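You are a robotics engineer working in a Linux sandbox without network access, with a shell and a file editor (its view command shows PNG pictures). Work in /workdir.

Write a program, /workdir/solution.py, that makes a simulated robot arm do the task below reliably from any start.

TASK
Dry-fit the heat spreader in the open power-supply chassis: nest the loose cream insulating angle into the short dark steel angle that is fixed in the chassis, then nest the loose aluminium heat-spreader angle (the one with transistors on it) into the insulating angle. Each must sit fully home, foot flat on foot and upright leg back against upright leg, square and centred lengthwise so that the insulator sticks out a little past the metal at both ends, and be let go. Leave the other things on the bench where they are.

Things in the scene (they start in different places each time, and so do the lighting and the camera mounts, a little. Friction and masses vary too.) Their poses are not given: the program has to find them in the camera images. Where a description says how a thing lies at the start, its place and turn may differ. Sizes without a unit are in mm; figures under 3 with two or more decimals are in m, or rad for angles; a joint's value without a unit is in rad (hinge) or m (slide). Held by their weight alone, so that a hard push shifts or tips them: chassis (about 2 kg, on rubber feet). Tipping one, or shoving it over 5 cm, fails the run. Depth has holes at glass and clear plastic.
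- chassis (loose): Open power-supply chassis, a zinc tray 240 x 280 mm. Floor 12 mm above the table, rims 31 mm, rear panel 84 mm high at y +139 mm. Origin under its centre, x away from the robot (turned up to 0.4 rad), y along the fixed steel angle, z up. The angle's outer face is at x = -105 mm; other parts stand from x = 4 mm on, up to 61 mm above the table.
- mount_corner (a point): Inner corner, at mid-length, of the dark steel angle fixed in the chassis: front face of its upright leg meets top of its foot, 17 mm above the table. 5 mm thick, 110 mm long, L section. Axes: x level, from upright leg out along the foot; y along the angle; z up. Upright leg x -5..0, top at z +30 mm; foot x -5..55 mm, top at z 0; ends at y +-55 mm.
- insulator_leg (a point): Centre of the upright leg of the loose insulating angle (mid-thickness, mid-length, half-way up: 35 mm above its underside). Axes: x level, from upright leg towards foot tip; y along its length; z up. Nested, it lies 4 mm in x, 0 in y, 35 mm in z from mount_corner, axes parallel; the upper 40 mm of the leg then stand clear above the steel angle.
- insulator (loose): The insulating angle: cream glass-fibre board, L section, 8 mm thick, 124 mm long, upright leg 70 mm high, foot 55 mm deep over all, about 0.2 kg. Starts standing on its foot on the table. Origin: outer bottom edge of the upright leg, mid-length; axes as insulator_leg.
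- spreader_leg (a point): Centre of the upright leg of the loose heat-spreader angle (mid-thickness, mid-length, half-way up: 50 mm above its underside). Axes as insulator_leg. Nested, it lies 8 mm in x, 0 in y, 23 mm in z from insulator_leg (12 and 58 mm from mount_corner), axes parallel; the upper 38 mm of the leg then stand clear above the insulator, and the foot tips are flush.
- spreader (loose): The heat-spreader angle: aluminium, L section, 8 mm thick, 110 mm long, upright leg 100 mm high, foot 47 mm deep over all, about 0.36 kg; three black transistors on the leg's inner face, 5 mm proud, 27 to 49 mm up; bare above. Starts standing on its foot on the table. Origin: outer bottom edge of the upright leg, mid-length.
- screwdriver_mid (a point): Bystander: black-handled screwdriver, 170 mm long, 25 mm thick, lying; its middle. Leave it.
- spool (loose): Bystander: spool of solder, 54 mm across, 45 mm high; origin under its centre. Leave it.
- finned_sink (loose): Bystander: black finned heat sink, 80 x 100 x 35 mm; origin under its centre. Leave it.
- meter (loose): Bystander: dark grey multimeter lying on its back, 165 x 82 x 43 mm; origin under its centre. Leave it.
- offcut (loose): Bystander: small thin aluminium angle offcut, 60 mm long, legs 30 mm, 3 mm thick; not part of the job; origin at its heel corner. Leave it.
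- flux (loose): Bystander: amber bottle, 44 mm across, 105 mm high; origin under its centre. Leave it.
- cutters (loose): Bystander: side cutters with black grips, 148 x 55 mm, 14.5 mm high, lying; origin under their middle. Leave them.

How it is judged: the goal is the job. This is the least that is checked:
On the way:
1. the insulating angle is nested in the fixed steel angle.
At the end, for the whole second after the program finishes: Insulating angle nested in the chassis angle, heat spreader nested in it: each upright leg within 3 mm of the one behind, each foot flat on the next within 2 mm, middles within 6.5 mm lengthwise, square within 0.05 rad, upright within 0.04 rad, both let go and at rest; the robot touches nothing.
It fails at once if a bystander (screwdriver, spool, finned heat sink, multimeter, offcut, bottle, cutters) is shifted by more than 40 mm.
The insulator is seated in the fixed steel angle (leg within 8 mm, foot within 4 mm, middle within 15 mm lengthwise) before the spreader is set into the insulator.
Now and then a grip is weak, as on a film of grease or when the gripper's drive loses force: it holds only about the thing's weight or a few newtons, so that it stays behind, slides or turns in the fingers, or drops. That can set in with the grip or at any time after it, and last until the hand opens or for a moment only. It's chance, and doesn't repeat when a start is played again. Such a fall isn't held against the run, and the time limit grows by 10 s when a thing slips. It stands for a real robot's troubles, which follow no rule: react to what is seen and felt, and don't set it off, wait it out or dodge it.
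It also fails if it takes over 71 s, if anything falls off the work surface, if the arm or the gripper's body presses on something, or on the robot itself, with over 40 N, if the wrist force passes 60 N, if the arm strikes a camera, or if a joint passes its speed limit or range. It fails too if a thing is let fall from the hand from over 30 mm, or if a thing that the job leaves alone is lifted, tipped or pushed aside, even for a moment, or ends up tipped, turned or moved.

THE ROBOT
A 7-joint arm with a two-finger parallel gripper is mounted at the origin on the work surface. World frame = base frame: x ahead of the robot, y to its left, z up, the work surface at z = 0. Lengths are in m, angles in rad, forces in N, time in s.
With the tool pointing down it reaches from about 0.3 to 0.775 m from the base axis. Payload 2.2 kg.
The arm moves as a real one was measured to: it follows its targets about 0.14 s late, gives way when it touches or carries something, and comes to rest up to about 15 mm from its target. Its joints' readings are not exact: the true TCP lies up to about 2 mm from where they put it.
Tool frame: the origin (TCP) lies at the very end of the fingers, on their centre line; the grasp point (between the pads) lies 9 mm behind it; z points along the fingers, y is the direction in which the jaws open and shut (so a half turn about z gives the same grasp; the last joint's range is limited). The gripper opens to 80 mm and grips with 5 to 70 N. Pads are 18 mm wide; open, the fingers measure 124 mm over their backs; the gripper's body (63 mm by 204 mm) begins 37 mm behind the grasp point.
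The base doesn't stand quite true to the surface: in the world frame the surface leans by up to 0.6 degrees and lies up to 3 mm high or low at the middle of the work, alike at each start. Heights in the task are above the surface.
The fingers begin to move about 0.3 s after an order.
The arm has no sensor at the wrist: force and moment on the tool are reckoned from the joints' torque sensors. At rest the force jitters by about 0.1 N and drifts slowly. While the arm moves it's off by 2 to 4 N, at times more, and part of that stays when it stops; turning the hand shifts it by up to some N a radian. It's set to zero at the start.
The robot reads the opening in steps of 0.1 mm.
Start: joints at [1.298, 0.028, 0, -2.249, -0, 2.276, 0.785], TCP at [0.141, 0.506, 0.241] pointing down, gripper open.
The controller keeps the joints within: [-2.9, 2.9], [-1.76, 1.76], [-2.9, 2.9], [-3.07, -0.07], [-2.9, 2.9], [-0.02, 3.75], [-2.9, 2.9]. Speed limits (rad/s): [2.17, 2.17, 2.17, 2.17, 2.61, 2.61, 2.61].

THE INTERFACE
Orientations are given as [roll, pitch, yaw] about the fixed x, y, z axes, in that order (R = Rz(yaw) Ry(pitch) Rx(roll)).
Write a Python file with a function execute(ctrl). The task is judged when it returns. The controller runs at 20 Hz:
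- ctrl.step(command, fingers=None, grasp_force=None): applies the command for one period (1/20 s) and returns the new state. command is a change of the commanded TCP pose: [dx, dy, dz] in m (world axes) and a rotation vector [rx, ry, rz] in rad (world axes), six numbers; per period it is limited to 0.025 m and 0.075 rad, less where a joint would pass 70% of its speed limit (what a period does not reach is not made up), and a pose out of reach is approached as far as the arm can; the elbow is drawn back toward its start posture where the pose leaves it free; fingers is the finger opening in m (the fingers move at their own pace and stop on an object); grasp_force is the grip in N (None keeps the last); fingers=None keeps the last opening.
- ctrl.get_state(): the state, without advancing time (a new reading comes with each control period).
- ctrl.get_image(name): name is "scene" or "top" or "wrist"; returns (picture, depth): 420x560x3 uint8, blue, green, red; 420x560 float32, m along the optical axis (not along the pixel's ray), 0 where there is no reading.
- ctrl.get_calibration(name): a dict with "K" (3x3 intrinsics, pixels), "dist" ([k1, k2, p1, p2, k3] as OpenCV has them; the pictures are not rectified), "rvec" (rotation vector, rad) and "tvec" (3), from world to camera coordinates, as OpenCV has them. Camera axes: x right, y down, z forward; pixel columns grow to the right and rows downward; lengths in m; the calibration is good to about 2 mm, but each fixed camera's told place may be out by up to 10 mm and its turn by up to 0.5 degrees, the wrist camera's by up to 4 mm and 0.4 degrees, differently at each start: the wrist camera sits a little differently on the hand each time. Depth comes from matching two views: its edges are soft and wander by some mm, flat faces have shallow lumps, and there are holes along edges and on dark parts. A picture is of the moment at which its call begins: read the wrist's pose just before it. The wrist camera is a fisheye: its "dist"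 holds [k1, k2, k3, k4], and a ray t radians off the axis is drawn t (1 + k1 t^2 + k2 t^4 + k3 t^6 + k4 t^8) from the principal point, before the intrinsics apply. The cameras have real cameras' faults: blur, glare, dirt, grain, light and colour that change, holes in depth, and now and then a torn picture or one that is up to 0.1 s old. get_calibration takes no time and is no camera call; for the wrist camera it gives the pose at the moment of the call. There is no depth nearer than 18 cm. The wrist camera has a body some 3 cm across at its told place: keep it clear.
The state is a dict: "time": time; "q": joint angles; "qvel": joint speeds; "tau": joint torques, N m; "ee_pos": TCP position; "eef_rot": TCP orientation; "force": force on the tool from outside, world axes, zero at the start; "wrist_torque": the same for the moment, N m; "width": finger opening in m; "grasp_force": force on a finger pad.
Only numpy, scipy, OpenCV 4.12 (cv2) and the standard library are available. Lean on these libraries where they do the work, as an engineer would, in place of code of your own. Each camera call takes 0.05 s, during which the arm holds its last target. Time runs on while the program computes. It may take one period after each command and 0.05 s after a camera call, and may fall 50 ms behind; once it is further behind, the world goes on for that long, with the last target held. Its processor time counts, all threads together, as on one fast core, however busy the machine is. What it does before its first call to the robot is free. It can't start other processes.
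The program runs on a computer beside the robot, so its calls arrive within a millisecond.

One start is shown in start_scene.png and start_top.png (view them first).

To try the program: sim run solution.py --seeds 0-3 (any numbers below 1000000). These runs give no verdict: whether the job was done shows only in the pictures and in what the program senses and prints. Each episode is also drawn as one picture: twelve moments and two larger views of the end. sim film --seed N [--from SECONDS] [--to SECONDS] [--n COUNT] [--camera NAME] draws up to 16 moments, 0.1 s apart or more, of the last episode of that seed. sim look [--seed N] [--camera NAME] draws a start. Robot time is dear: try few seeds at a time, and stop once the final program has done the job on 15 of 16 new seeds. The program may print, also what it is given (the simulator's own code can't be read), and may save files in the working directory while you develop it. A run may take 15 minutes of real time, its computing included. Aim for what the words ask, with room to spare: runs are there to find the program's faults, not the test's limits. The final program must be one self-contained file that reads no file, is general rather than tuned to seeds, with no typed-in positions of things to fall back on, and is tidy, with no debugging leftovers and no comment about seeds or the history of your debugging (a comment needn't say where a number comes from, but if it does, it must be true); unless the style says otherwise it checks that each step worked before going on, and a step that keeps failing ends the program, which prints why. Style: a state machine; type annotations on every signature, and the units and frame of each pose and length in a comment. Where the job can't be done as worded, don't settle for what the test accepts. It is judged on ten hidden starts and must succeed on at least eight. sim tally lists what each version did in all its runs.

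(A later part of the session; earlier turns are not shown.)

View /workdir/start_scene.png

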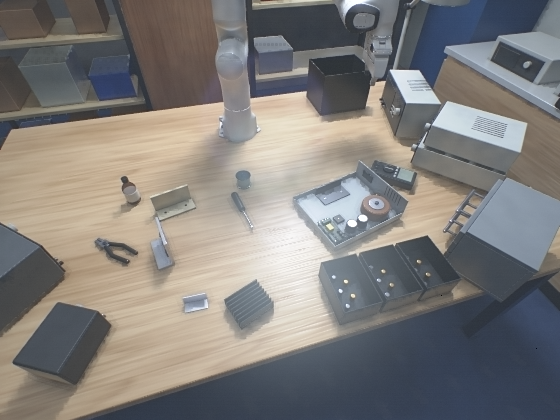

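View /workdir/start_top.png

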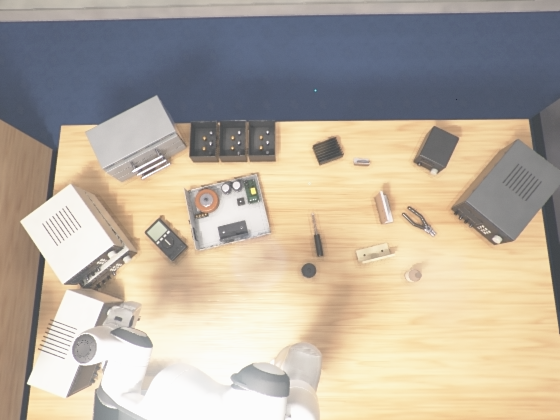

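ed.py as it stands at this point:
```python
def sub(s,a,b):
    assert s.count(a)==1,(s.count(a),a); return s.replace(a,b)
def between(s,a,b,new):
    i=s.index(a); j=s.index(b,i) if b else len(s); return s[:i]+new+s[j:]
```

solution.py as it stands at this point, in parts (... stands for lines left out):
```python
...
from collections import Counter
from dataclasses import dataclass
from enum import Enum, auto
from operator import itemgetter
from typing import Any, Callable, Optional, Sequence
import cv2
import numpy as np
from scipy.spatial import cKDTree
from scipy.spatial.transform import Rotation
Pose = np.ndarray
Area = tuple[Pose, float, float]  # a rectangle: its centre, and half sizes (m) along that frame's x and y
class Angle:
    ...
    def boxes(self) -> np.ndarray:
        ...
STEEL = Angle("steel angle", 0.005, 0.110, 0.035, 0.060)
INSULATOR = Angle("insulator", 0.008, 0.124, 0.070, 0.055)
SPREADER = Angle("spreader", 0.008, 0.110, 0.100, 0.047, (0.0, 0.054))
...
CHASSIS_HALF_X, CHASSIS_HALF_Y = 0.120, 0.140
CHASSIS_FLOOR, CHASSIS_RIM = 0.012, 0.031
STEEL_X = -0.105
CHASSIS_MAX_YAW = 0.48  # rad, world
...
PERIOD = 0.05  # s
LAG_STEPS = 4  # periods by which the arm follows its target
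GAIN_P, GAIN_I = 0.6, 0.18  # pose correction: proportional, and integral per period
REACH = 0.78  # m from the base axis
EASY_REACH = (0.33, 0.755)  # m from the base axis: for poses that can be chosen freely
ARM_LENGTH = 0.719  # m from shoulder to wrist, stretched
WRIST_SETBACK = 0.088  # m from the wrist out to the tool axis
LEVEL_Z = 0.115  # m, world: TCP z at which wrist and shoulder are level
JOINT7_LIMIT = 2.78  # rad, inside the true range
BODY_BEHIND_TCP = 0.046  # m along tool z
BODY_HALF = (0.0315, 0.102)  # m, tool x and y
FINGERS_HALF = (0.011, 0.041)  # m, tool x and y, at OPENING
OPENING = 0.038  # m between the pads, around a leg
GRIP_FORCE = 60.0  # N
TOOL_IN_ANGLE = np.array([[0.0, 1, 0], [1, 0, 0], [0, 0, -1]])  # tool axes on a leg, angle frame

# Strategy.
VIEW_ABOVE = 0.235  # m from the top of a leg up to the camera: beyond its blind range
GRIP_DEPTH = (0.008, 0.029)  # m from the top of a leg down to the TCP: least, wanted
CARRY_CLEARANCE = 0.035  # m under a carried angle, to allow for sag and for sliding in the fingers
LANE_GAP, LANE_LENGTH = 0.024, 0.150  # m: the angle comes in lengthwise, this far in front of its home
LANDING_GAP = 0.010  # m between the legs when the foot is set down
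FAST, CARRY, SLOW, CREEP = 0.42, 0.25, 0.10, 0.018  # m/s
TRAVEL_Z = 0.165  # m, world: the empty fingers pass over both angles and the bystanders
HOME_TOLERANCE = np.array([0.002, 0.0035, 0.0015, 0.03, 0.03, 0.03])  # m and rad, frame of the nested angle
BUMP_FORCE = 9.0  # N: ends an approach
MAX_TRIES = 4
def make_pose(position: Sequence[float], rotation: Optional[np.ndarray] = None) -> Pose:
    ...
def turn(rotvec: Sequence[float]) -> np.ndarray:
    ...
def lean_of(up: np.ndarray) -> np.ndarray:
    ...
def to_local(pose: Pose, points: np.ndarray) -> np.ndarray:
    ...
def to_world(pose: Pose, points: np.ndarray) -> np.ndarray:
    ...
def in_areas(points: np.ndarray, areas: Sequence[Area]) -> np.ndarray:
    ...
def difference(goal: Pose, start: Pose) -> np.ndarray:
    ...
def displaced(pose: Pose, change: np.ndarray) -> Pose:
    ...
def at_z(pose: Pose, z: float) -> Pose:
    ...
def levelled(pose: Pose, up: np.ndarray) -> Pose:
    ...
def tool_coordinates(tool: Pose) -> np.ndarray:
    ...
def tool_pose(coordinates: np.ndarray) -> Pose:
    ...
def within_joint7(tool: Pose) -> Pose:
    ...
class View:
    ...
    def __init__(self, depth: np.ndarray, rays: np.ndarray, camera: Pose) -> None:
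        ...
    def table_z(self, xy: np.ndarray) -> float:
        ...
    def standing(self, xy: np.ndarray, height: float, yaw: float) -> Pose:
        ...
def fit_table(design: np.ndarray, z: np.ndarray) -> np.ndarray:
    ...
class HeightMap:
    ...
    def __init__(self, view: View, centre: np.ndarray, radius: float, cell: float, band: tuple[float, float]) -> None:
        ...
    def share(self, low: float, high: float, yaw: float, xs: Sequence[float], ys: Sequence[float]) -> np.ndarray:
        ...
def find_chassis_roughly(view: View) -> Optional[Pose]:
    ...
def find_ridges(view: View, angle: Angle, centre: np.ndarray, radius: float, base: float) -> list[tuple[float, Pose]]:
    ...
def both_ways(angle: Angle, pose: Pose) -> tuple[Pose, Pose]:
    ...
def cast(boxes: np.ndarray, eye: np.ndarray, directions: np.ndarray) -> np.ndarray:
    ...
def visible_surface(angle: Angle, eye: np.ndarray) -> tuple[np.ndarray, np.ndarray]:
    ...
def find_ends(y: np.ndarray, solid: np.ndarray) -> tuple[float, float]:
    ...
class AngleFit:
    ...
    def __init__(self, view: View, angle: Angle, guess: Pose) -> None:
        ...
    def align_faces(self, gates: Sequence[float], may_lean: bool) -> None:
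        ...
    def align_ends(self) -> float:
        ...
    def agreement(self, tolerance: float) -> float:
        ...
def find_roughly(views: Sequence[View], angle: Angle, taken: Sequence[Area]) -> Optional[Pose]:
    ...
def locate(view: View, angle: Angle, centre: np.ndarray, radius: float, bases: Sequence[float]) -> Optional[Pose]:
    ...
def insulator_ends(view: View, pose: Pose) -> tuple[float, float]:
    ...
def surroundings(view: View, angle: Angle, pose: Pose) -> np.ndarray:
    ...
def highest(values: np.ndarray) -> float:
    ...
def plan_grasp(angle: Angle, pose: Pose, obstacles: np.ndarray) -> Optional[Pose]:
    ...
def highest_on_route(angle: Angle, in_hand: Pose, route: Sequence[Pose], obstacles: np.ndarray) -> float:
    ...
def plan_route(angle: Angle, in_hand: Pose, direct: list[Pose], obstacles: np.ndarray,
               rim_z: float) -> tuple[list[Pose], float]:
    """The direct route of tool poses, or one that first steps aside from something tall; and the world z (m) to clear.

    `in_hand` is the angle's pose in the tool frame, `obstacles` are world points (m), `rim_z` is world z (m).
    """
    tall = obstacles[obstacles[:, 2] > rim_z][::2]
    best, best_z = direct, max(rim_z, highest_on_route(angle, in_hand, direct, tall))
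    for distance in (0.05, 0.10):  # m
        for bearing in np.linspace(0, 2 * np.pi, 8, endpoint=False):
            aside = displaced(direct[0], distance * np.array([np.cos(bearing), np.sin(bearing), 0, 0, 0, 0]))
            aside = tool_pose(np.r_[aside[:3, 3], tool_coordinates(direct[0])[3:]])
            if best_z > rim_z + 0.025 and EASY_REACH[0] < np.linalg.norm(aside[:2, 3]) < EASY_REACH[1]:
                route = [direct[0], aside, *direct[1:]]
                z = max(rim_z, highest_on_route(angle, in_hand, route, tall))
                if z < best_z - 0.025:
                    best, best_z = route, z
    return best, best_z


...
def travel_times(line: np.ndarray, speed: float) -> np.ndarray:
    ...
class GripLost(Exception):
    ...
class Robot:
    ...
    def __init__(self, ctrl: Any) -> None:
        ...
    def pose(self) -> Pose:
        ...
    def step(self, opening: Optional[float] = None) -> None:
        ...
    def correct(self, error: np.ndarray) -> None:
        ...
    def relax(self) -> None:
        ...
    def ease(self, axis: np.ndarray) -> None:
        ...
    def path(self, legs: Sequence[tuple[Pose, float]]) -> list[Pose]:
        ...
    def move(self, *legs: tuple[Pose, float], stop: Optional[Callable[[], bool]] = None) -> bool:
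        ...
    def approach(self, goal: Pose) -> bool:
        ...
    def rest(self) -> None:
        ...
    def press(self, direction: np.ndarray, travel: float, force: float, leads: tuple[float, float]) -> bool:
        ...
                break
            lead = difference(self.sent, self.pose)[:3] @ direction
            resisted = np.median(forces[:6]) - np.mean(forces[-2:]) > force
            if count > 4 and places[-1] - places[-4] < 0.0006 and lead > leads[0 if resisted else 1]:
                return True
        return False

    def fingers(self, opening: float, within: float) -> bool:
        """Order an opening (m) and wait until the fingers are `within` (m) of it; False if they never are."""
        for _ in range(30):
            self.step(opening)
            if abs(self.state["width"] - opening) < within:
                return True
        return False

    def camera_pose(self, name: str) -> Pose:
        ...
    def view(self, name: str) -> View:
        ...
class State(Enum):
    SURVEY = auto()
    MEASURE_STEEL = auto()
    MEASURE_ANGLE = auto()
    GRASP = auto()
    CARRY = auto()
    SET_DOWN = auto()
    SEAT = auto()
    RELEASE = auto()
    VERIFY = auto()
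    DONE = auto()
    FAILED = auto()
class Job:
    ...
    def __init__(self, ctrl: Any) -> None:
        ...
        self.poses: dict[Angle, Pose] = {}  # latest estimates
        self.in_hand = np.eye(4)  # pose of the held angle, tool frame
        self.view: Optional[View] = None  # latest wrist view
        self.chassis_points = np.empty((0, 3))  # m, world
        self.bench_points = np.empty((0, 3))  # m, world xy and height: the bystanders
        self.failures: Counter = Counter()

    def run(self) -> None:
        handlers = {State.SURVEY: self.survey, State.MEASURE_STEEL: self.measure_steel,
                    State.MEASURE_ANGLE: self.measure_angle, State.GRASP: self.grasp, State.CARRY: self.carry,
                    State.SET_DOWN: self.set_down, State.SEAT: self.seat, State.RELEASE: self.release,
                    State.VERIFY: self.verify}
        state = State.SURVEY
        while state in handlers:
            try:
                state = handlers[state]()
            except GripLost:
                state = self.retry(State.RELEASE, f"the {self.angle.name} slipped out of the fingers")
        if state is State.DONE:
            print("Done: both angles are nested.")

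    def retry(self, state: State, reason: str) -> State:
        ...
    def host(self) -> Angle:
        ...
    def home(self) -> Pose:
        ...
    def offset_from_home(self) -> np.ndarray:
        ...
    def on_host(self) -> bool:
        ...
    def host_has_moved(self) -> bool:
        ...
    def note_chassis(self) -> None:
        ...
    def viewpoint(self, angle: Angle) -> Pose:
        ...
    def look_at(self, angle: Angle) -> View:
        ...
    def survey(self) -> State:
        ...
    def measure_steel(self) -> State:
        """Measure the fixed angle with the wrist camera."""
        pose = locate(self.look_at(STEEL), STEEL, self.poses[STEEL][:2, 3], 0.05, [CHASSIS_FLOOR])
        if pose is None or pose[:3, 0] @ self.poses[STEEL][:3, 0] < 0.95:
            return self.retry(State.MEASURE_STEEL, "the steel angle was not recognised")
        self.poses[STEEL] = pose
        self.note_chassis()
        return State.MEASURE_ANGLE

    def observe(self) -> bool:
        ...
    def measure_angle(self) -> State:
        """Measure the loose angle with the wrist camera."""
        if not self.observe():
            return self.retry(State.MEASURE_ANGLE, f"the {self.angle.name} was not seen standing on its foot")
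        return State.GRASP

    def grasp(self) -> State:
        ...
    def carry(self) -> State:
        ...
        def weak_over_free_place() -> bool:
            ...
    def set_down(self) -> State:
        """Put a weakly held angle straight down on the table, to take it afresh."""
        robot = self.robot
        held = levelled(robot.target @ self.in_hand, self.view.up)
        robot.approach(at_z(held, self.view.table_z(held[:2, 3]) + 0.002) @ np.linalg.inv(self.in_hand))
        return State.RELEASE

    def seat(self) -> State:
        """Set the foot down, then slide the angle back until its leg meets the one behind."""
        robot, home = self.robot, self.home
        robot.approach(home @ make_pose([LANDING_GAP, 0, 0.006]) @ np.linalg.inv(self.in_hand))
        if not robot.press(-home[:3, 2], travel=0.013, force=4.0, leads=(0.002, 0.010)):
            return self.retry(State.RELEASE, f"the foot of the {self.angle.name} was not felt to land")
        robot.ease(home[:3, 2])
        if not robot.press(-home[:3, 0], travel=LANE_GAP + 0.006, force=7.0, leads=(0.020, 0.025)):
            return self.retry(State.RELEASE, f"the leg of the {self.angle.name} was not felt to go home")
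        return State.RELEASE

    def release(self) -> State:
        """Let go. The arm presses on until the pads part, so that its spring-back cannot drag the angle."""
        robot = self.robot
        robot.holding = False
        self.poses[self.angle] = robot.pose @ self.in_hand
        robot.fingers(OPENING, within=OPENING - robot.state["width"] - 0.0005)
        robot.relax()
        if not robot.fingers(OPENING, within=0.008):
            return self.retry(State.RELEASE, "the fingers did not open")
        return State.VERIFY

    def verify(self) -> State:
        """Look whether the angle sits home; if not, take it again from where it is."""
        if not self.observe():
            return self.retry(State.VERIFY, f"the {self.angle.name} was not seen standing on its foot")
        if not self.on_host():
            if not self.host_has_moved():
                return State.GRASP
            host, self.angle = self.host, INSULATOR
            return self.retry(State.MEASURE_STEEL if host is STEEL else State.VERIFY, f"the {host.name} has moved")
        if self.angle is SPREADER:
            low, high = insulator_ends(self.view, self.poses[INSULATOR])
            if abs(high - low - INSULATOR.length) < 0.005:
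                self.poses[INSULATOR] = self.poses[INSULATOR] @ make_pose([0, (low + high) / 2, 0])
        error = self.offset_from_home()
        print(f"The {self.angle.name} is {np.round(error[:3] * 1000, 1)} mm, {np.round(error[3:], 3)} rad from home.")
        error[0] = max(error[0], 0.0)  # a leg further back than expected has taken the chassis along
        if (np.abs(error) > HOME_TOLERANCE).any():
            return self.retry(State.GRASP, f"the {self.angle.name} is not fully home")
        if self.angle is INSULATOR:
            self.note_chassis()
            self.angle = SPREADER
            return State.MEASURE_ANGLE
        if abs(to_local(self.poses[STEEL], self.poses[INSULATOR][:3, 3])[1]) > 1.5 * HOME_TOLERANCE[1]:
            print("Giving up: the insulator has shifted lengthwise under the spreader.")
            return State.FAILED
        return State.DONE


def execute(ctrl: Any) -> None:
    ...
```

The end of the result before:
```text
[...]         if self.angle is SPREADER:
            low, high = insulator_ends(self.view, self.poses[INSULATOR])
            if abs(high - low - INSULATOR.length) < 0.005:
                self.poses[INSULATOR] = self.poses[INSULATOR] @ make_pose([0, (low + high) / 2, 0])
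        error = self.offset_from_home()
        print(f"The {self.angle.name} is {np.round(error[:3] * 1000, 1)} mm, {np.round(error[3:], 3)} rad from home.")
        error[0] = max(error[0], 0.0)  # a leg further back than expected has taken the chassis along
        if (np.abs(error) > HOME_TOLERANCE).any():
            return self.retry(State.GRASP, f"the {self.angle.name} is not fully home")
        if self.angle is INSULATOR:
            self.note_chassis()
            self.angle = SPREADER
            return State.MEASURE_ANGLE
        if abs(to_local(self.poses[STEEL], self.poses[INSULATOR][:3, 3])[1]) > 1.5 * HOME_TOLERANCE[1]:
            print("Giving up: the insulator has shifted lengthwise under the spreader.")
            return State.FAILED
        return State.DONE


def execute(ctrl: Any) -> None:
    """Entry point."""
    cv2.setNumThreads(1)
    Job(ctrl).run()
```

```bash
cd /workdir; cat > e5.py <<'E'
from ed import *
s=open('solution.py').read()
s=sub(s,'"""The direct route of tool poses, or one that first steps aside from something tall; and the world z (m) to clear.','"""Tool poses, direct or first stepping aside from something tall, and the world z (m) to be cleared.')
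s=sub(s,"0.024, 0.150","0.024, 0.170")
s=sub(s,"                return State.GRASP\n            host,",'                return self.retry(State.GRASP, f"the {self.angle.name} is not on the {self.host.name}")\n            host,')
s=sub(s,"    def fingers(",'''    def land(self, goal: Pose, up: np.ndarray) -> bool:
        """Lower the held angle along the unit world vector -`up` until it is felt to stand, at about TCP `goal`."""
        self.approach(displaced(goal, np.r_[0.006 * up, 0, 0, 0]))
        remaining = difference(self.pose, goal)[:3] @ up  # m
        return self.press(-up, travel=remaining + 0.007, force=4.0, leads=(0.002, 0.010))

    def fingers(''')
s=sub(s,'''        robot.approach(home @ make_pose([LANDING_GAP, 0, 0.006]) @ np.linalg.inv(self.in_hand))
        if not robot.press(-home[:3, 2], travel=0.013, force=4.0, leads=(0.002, 0.010)):
''','''        if not robot.land(home @ make_pose([LANDING_GAP, 0, 0]) @ np.linalg.inv(self.in_hand), home[:3, 2]):
''')
s=between(s,"        robot = self.robot\n        held =","        return State.RELEASE",'''        robot, view = self.robot, self.view
        held = levelled(robot.target @ self.in_hand, view.up)
        if not robot.land(at_z(held, view.table_z(held[:2, 3])) @ np.linalg.inv(self.in_hand), view.up):
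            return self.retry(State.RELEASE, f"the foot of the {self.angle.name} was not felt to land")
''')
s=between(s,'        """Measure the fixed angle with',"        self.note_chassis()",'''        """Measure the fixed angle in two wrist views, which must agree: it will be hidden later."""
        guess = self.poses[STEEL]
        first, second = (locate(view, STEEL, guess[:2, 3], 0.05, [CHASSIS_FLOOR])
                         for view in (self.look_at(STEEL), self.robot.view("wrist")))
        if first is None or second is None or first[:3, 0] @ guess[:3, 0] < 0.95:
            return self.retry(State.MEASURE_STEEL, "the steel angle was not recognised")
        spread = difference(second, first)
        if (np.abs(spread) > np.repeat([0.0025, 0.03], 3)).any():
            return self.retry(State.MEASURE_STEEL, "two views of the steel angle disagree")
        self.poses[STEEL] = displaced(first, spread / 2)
''')
s=sub(s,"    def run(self) -> None:\n",'    def run(self) -> None:\n        """Step through the states until the job is done or given up."""\n')
open('solution.py','w').write(s)
E
python3 e5.py; sim run solution.py --seeds 100-107 | sed 's/(forces smoothed.*limit)//; /printed:/d'
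```

```text
seed 100: ran (37.48 s, 0.57 s of it while the program computed)
  peaks : {'wrist_N': 9.23, 'joint_speed': 0.52}
    The insulator is [-0.  -0.9  0.1] mm, [-0.    -0.    -0.006] rad from home.
    The spreader is [0.5 0.5 0. ] mm, [0. 0. 0.] rad from home.
    Done: both angles are nested.
seed 101: ran (39.41 s, 0.51 s of it while the program computed)
  peaks : {'wrist_N': 8.66, 'joint_speed': 0.6}
    The insulator is [-0.1 -1.7 -0.1] mm, [-0.001 -0.     0.   ] rad from home.
    The spreader is [-0.1  0.5  0.1] mm, [ 0. -0.  0.] rad from home.
    Done: both angles are nested.
seed 102: ran (36.03 s, 0.48 s of it while the program computed)
  peaks : {'wrist_N': 8.78, 'joint_speed': 0.53}
    The insulator is [-0.  -0.9 -0. ] mm, [ 0.     0.    -0.005] rad from home.
    The spreader is [0.3 0.2 0.1] mm, [0.    0.    0.005] rad from home.
    Done: both angles are nested.
seed 103: ran (56.03 s, 0.33 s of it while the program computed)
  peaks : {'wrist_N': 12.2, 'joint_speed': 0.52}
    At 10.6 s: the grip on the insulator went weak; trying again.
    At 16.0 s: the insulator is not on the steel angle; trying again.
    The insulator is [ 0.2  0.4 -0. ] mm, [-0.    -0.    -0.006] rad from home.
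    At 36.3 s: the grip on the spreader went weak; trying again.
    At 39.2 s: the foot of the spreader was not felt to land; trying again.
    At 41.5 s: the spreader is not on the insulator; trying again.
    The spreader is [-0.4  0.1 -0.1] mm, [-0.    -0.     0.009] rad from home.
    Done: both angles are nested.
seed 104: ran (36.64 s, 0.44 s of it while the program computed)
  peaks : {'wrist_N': 8.71, 'joint_speed': 0.53}
    The insulator is [ 0.  -0.3  0.1] mm, [-0.    -0.    -0.003] rad from home.
    The spreader is [ 0.7 -0.8  0.3] mm, [ 0.    -0.    -0.001] rad from home.
    Done: both angles are nested.
seed 105: ran (39.86 s, 0.46 s of it while the program computed)
  peaks : {'wrist_N': 7.28, 'joint_speed': 0.5}
    The insulator is [-0.8 -0.2 -0.4] mm, [-0.     0.     0.001] rad from home.
    The spreader is [0.2 0.5 0.1] mm, [ 0.    -0.     0.001] rad from home.
    Done: both angles are nested.
seed 106: ran (40.32 s, 0.52 s of it while the program computed)
  peaks : {'wrist_N': 7.46, 'joint_speed': 0.56}
    The insulator is [-0.2  0.8 -0.2] mm, [-0.    -0.     0.001] rad from home.
    The spreader is [-0.2 -0.   0.2] mm, [-0.    -0.     0.008] rad from home.
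    Done: both angles are nested.
seed 107: ran (37.23 s, 0.53 s of it while the program computed)
  peaks : {'wrist_N': 8.12, 'joint_speed': 0.54}
    The insulator is [-0.1 -0.3 -0.1] mm, [-0.    -0.    -0.003] rad from home.
    The spreader is [ 0.1  1.9 -0. ] mm, [-0.    -0.    -0.002] rad from home.
    Done: both angles are nested.
seed 100 drawn, picture: /workdir/pics/film_24_100.png
seed 101 drawn, picture: /workdir/pics/film_24_101.png
seed 102 drawn, picture: /workdir/pics/film_24_102.png
seed 103 drawn, picture: /workdir/pics/film_24_103.png
seed 104 drawn, picture: /workdir/pics/film_24_104.png
seed 105 drawn, picture: /workdir/pics/film_24_105.png
seed 106 drawn, picture: /workdir/pics/film_24_106.png
seed 107 drawn, picture: /workdir/pics/film_24_107.png
8 run
```

View /workdir/pics/film_24_103.png

```bash
cd /workdir; sim film --seed 103 --from 35.5 --to 40.5 --n 12; sim run solution.py --seeds 108-115 | sed 's/(forces smoothed.*limit)//; /printed:/d'
```

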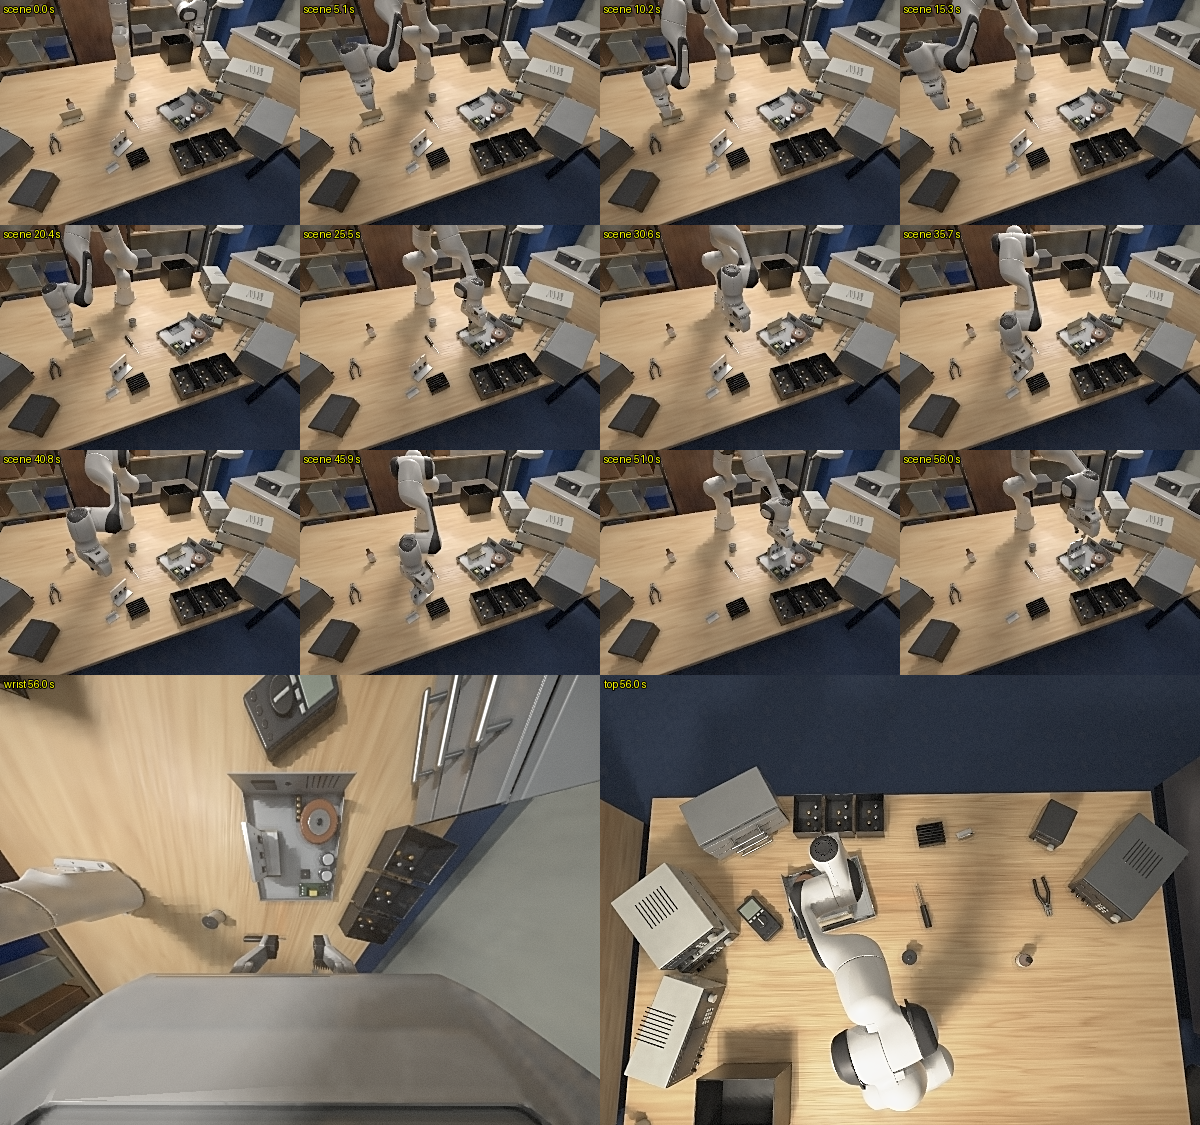

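```text
picture: /workdir/pics/part_0_103.png
seed 108: ran (33.76 s, 0.51 s of it while the program computed)
  peaks : {'wrist_N': 7.17, 'joint_speed': 0.61}
    The insulator is [-0.1  0.5 -0. ] mm, [-0.    -0.     0.002] rad from home.
    The spreader is [0.3 1.2 0.2] mm, [ 0. -0. -0.] rad from home.
    Done: both angles are nested.
seed 109: ran (43.13 s, 0.53 s of it while the program computed)
  peaks : {'wrist_N': 6.69, 'joint_speed': 0.59}
    At 10.0 s: the grip on the insulator went weak; trying again.
    At 13.0 s: the foot of the insulator was not felt to land; trying again.
    At 15.4 s: the insulator is not on the steel angle; trying again.
    The insulator is [-0.  -0.5 -0.3] mm, [-0.001 -0.     0.004] rad from home.
    The spreader is [ 0.5 -0.2  0.1] mm, [-0.     0.    -0.002] rad from home.
    Done: both angles are nested.
seed 110: ran (36.05 s, 0.45 s of it while the program computed)
  peaks : {'wrist_N': 8.59, 'joint_speed': 0.5}
    The insulator is [-0.5  0.9  0.1] mm, [-0.    -0.     0.002] rad from home.
    The spreader is [ 0.3  1.  -0. ] mm, [ 0. -0. -0.] rad from home.
    Done: both angles are nested.
seed 111: ran (35.7 s, 0.55 s of it while the program computed)
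  peaks : {'wrist_N': 6.43, 'joint_speed': 0.54}
    The insulator is [-0.2 -0.5  0.1] mm, [-0.001  0.    -0.003] rad from home.
    The spreader is [ 0.1 -0.4  0.1] mm, [-0.     0.     0.002] rad from home.
    Done: both angles are nested.
seed 112: ran (48.01 s, 0.51 s of it while the program computed)
  peaks : {'wrist_N': 8.11, 'joint_speed': 0.53}
    At 10.2 s: the grip on the insulator went weak; trying again.
    At 13.1 s: the foot of the insulator was not felt to land; trying again.
    At 15.7 s: the insulator is not on the steel angle; trying again.
    The insulator is [-0.1 -0.2 -0.2] mm, [-0.  0.  0.] rad from home.
    The spreader is [0.2 0.6 0.3] mm, [ 0.    -0.    -0.003] rad from home.
    Done: both angles are nested.
seed 113: ran (36.7 s, 0.6 s of it while the program computed)
  peaks : {'wrist_N': 8.76, 'joint_speed': 0.62}
    The insulator is [ 0.1 -0.8 -0.1] mm, [-0.    -0.    -0.004] rad from home.
    The spreader is [0.5 0.1 0. ] mm, [-0.    -0.    -0.002] rad from home.
    Done: both angles are nested.
seed 114: ran (34.26 s, 0.46 s of it while the program computed)
  peaks : {'wrist_N': 6.79, 'joint_speed': 0.61}
    The insulator is [-0.2 -0.5  0.1] mm, [ 0. -0.  0.] rad from home.
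    The spreader is [ 0.2 -1.   0.3] mm, [-0.    -0.    -0.003] rad from home.
    Done: both angles are nested.
seed 115: ran (35.32 s, 0.47 s of it while the program computed)
  peaks : {'wrist_N': 7.35, 'joint_speed': 0.61}
    The insulator is [-0.2  0.8 -0. ] mm, [-0.    -0.     0.002] rad from home.
    The spreader is [-0.  -0.8 -0. ] mm, [-0.    -0.     0.006] rad from home.
    Done: both angles are nested.
seed 108 drawn, picture: /workdir/pics/film_32_108.png
seed 109 drawn, picture: /workdir/pics/film_32_109.png
seed 110 drawn, picture: /workdir/pics/film_32_110.png
seed 111 drawn, picture: /workdir/pics/film_32_111.png
seed 112 drawn, picture: /workdir/pics/film_32_112.png
seed 113 drawn, picture: /workdir/pics/film_32_113.png
seed 114 drawn, picture: /workdir/pics/film_32_114.png
seed 115 drawn, picture: /workdir/pics/film_32_115.png
8 run
```

```bash
cd /workdir; python3 -c "
import cv2,numpy as np,glob
T=[]
for s in range(100,116):
    I=cv2.imread(glob.glob('pics/film_*_%d.png'%s)[0]); a=I[0:225,0:300][70:200,30:240]; b=I[450:675,900:1200][70:200,30:240]
    d=cv2.convertScaleAbs(cv2.absdiff(a,b),alpha=3); r=lambda x:cv2.resize(x,(315,195),interpolation=cv2.INTER_CUBIC)
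    T.append(cv2.putText(np.hstack([r(a),r(d),cv2.resize(I[805:895,230:305],(162,195),interpolation=cv2.INTER_CUBIC)]),str(s),(5,20),0,.7,(255,0,0),2))
cv2.imwrite('pics/chk.png',np.vstack([np.hstack(T[i:i+2]) for i in range(0,16,2)]))"; sim tally; grep -n -i -E "seed|open\(|debug|pickle" solution.py; awk 'length>120' solution.py
```

View /workdir/pics/chk.png

View /workdir/pics/part_0_103.png

```text
version 1, explore.py: 3 runs, on seeds 1-3; peak wrist force 1 N, highest fall 0 mm, largest shift of a thing to be left alone 0 mm
version 2, dev.py: 1 runs, on seeds 2; peak wrist force 6 N, highest fall 0 mm, largest shift of a thing to be left alone 0 mm
version 3, dev.py: 4 runs, on seeds 0-3; peak wrist force 10 N, highest fall 0 mm, largest shift of a thing to be left alone 0 mm
version 4, dev.py: 6 runs, on seeds 6-11; peak wrist force 7 N, highest fall 0 mm, largest shift of a thing to be left alone 0 mm
version 5, dev.py: 1 runs, on seeds 8; peak wrist force 6 N, highest fall 0 mm, largest shift of a thing to be left alone 0 mm
version 6, dev.py: 1 runs, on seeds 9; peak wrist force 7 N, highest fall 31 mm, largest shift of a thing to be left alone 35 mm
version 7, solution.py as it stands: 16 runs, on seeds 100-115; peak wrist force 12 N, highest fall 0 mm, largest shift of a thing to be left alone 1 mm
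        ridges.append((scores[k, i], view.standing(grid.xy[i], base, yaws[k]) @ make_pose([-angle.thickness / 2, 0, 0])))
```

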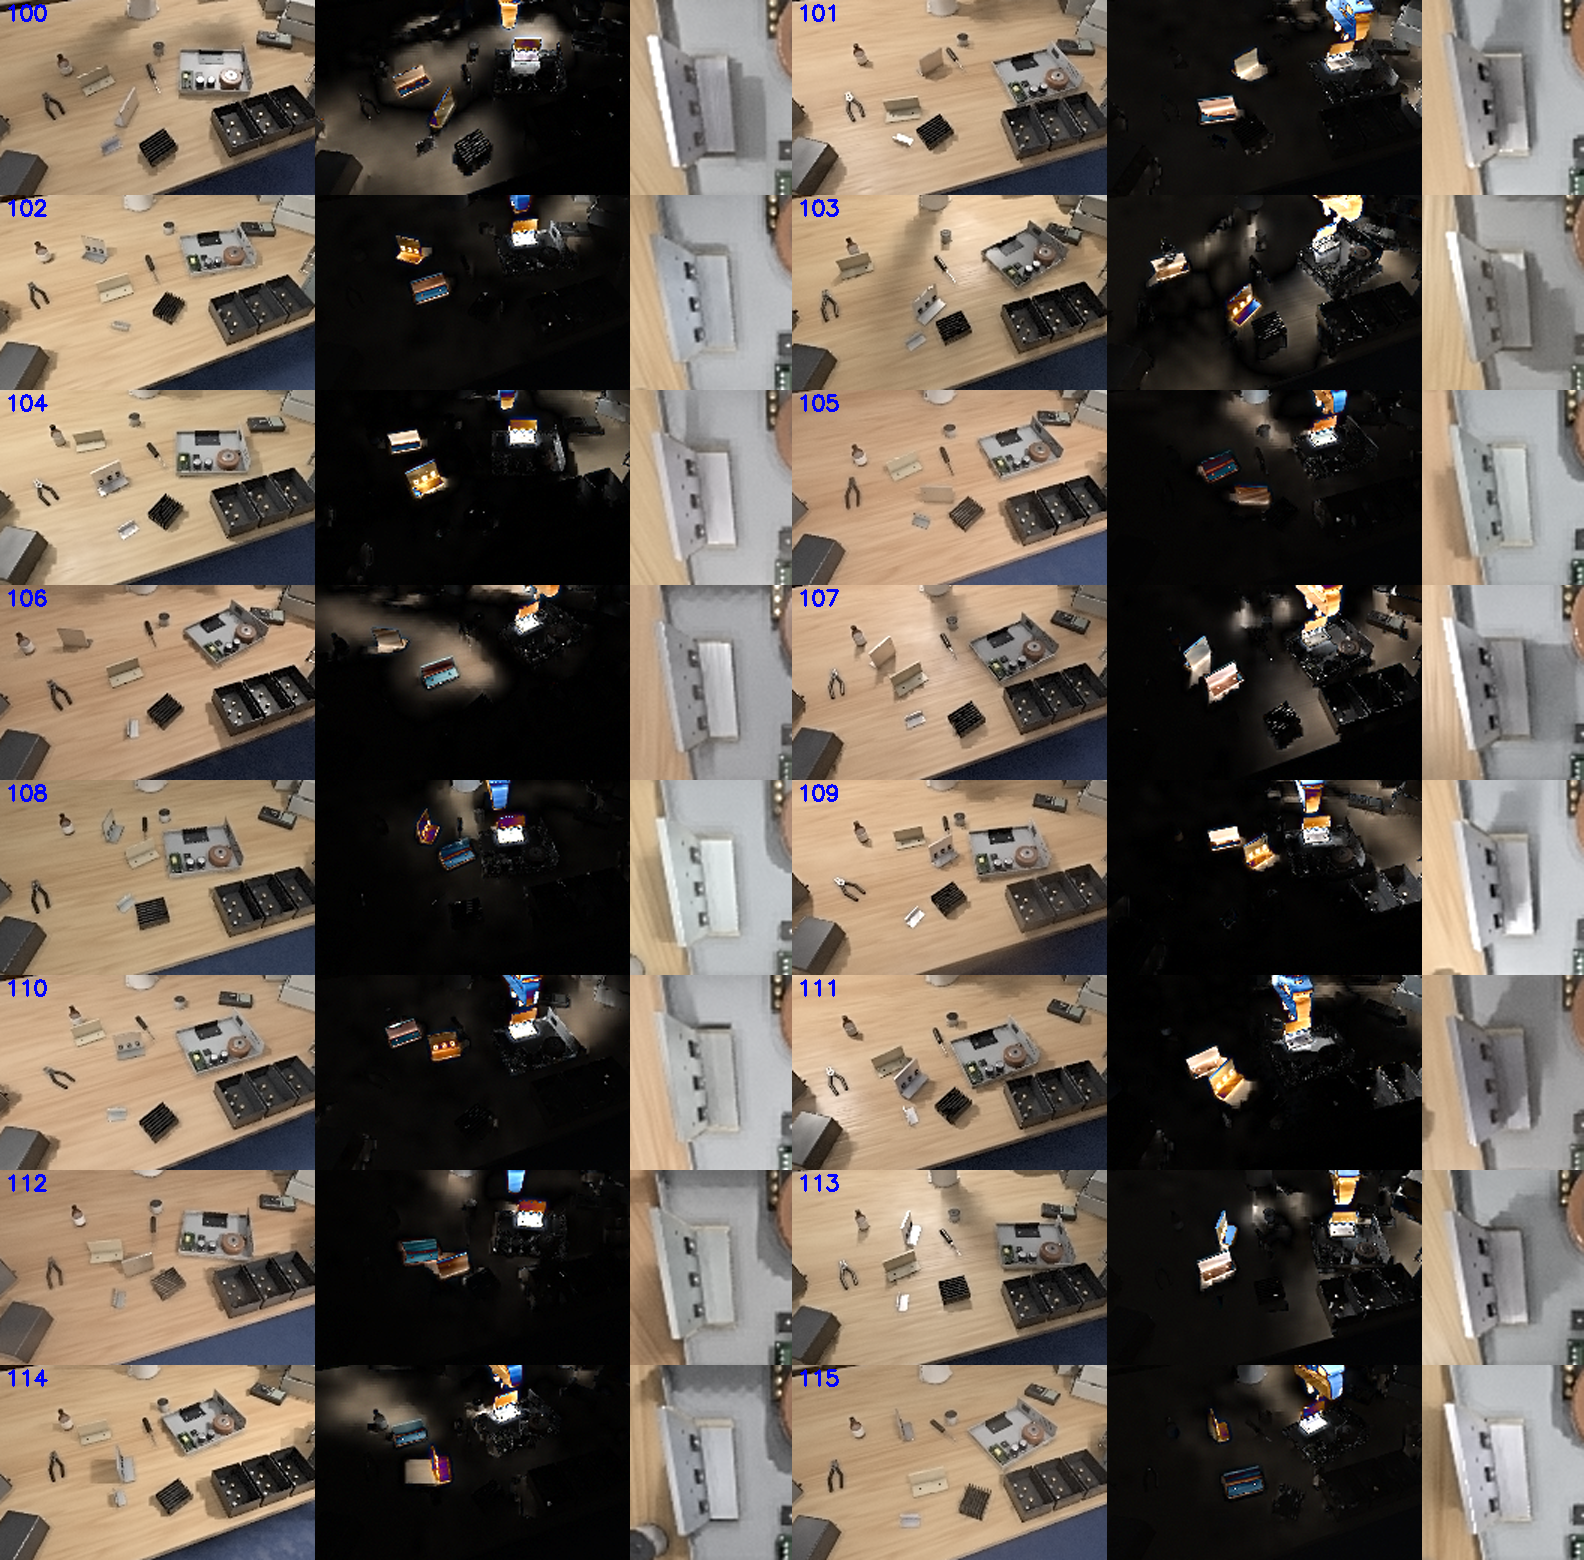

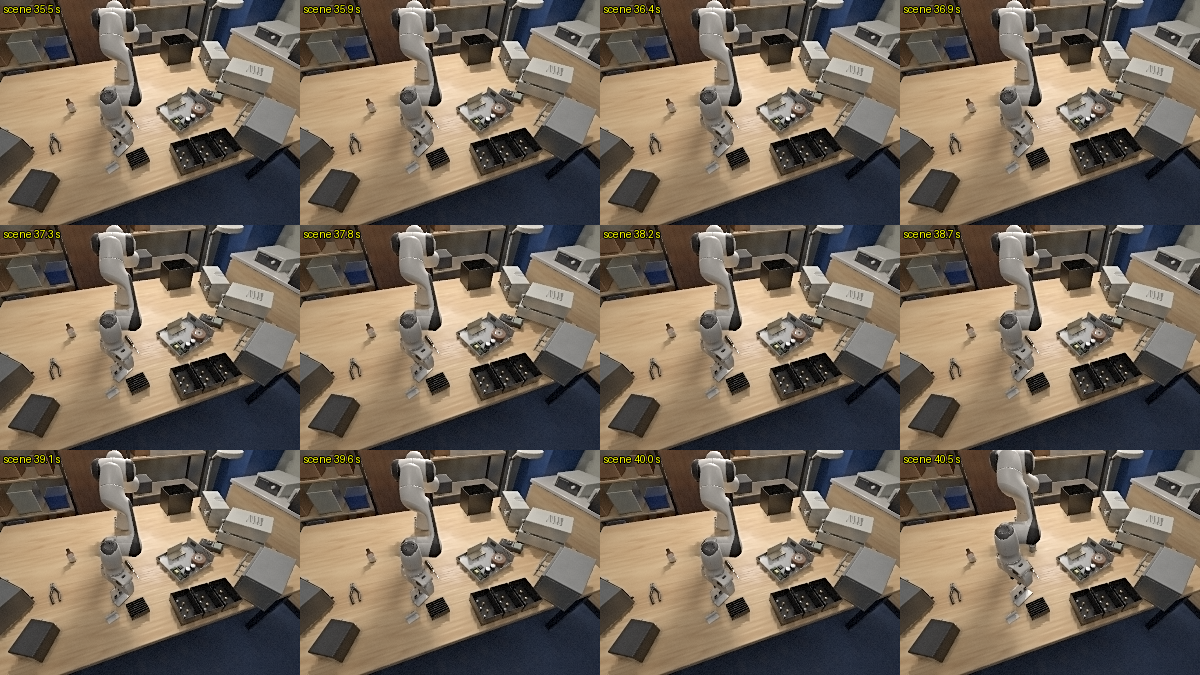

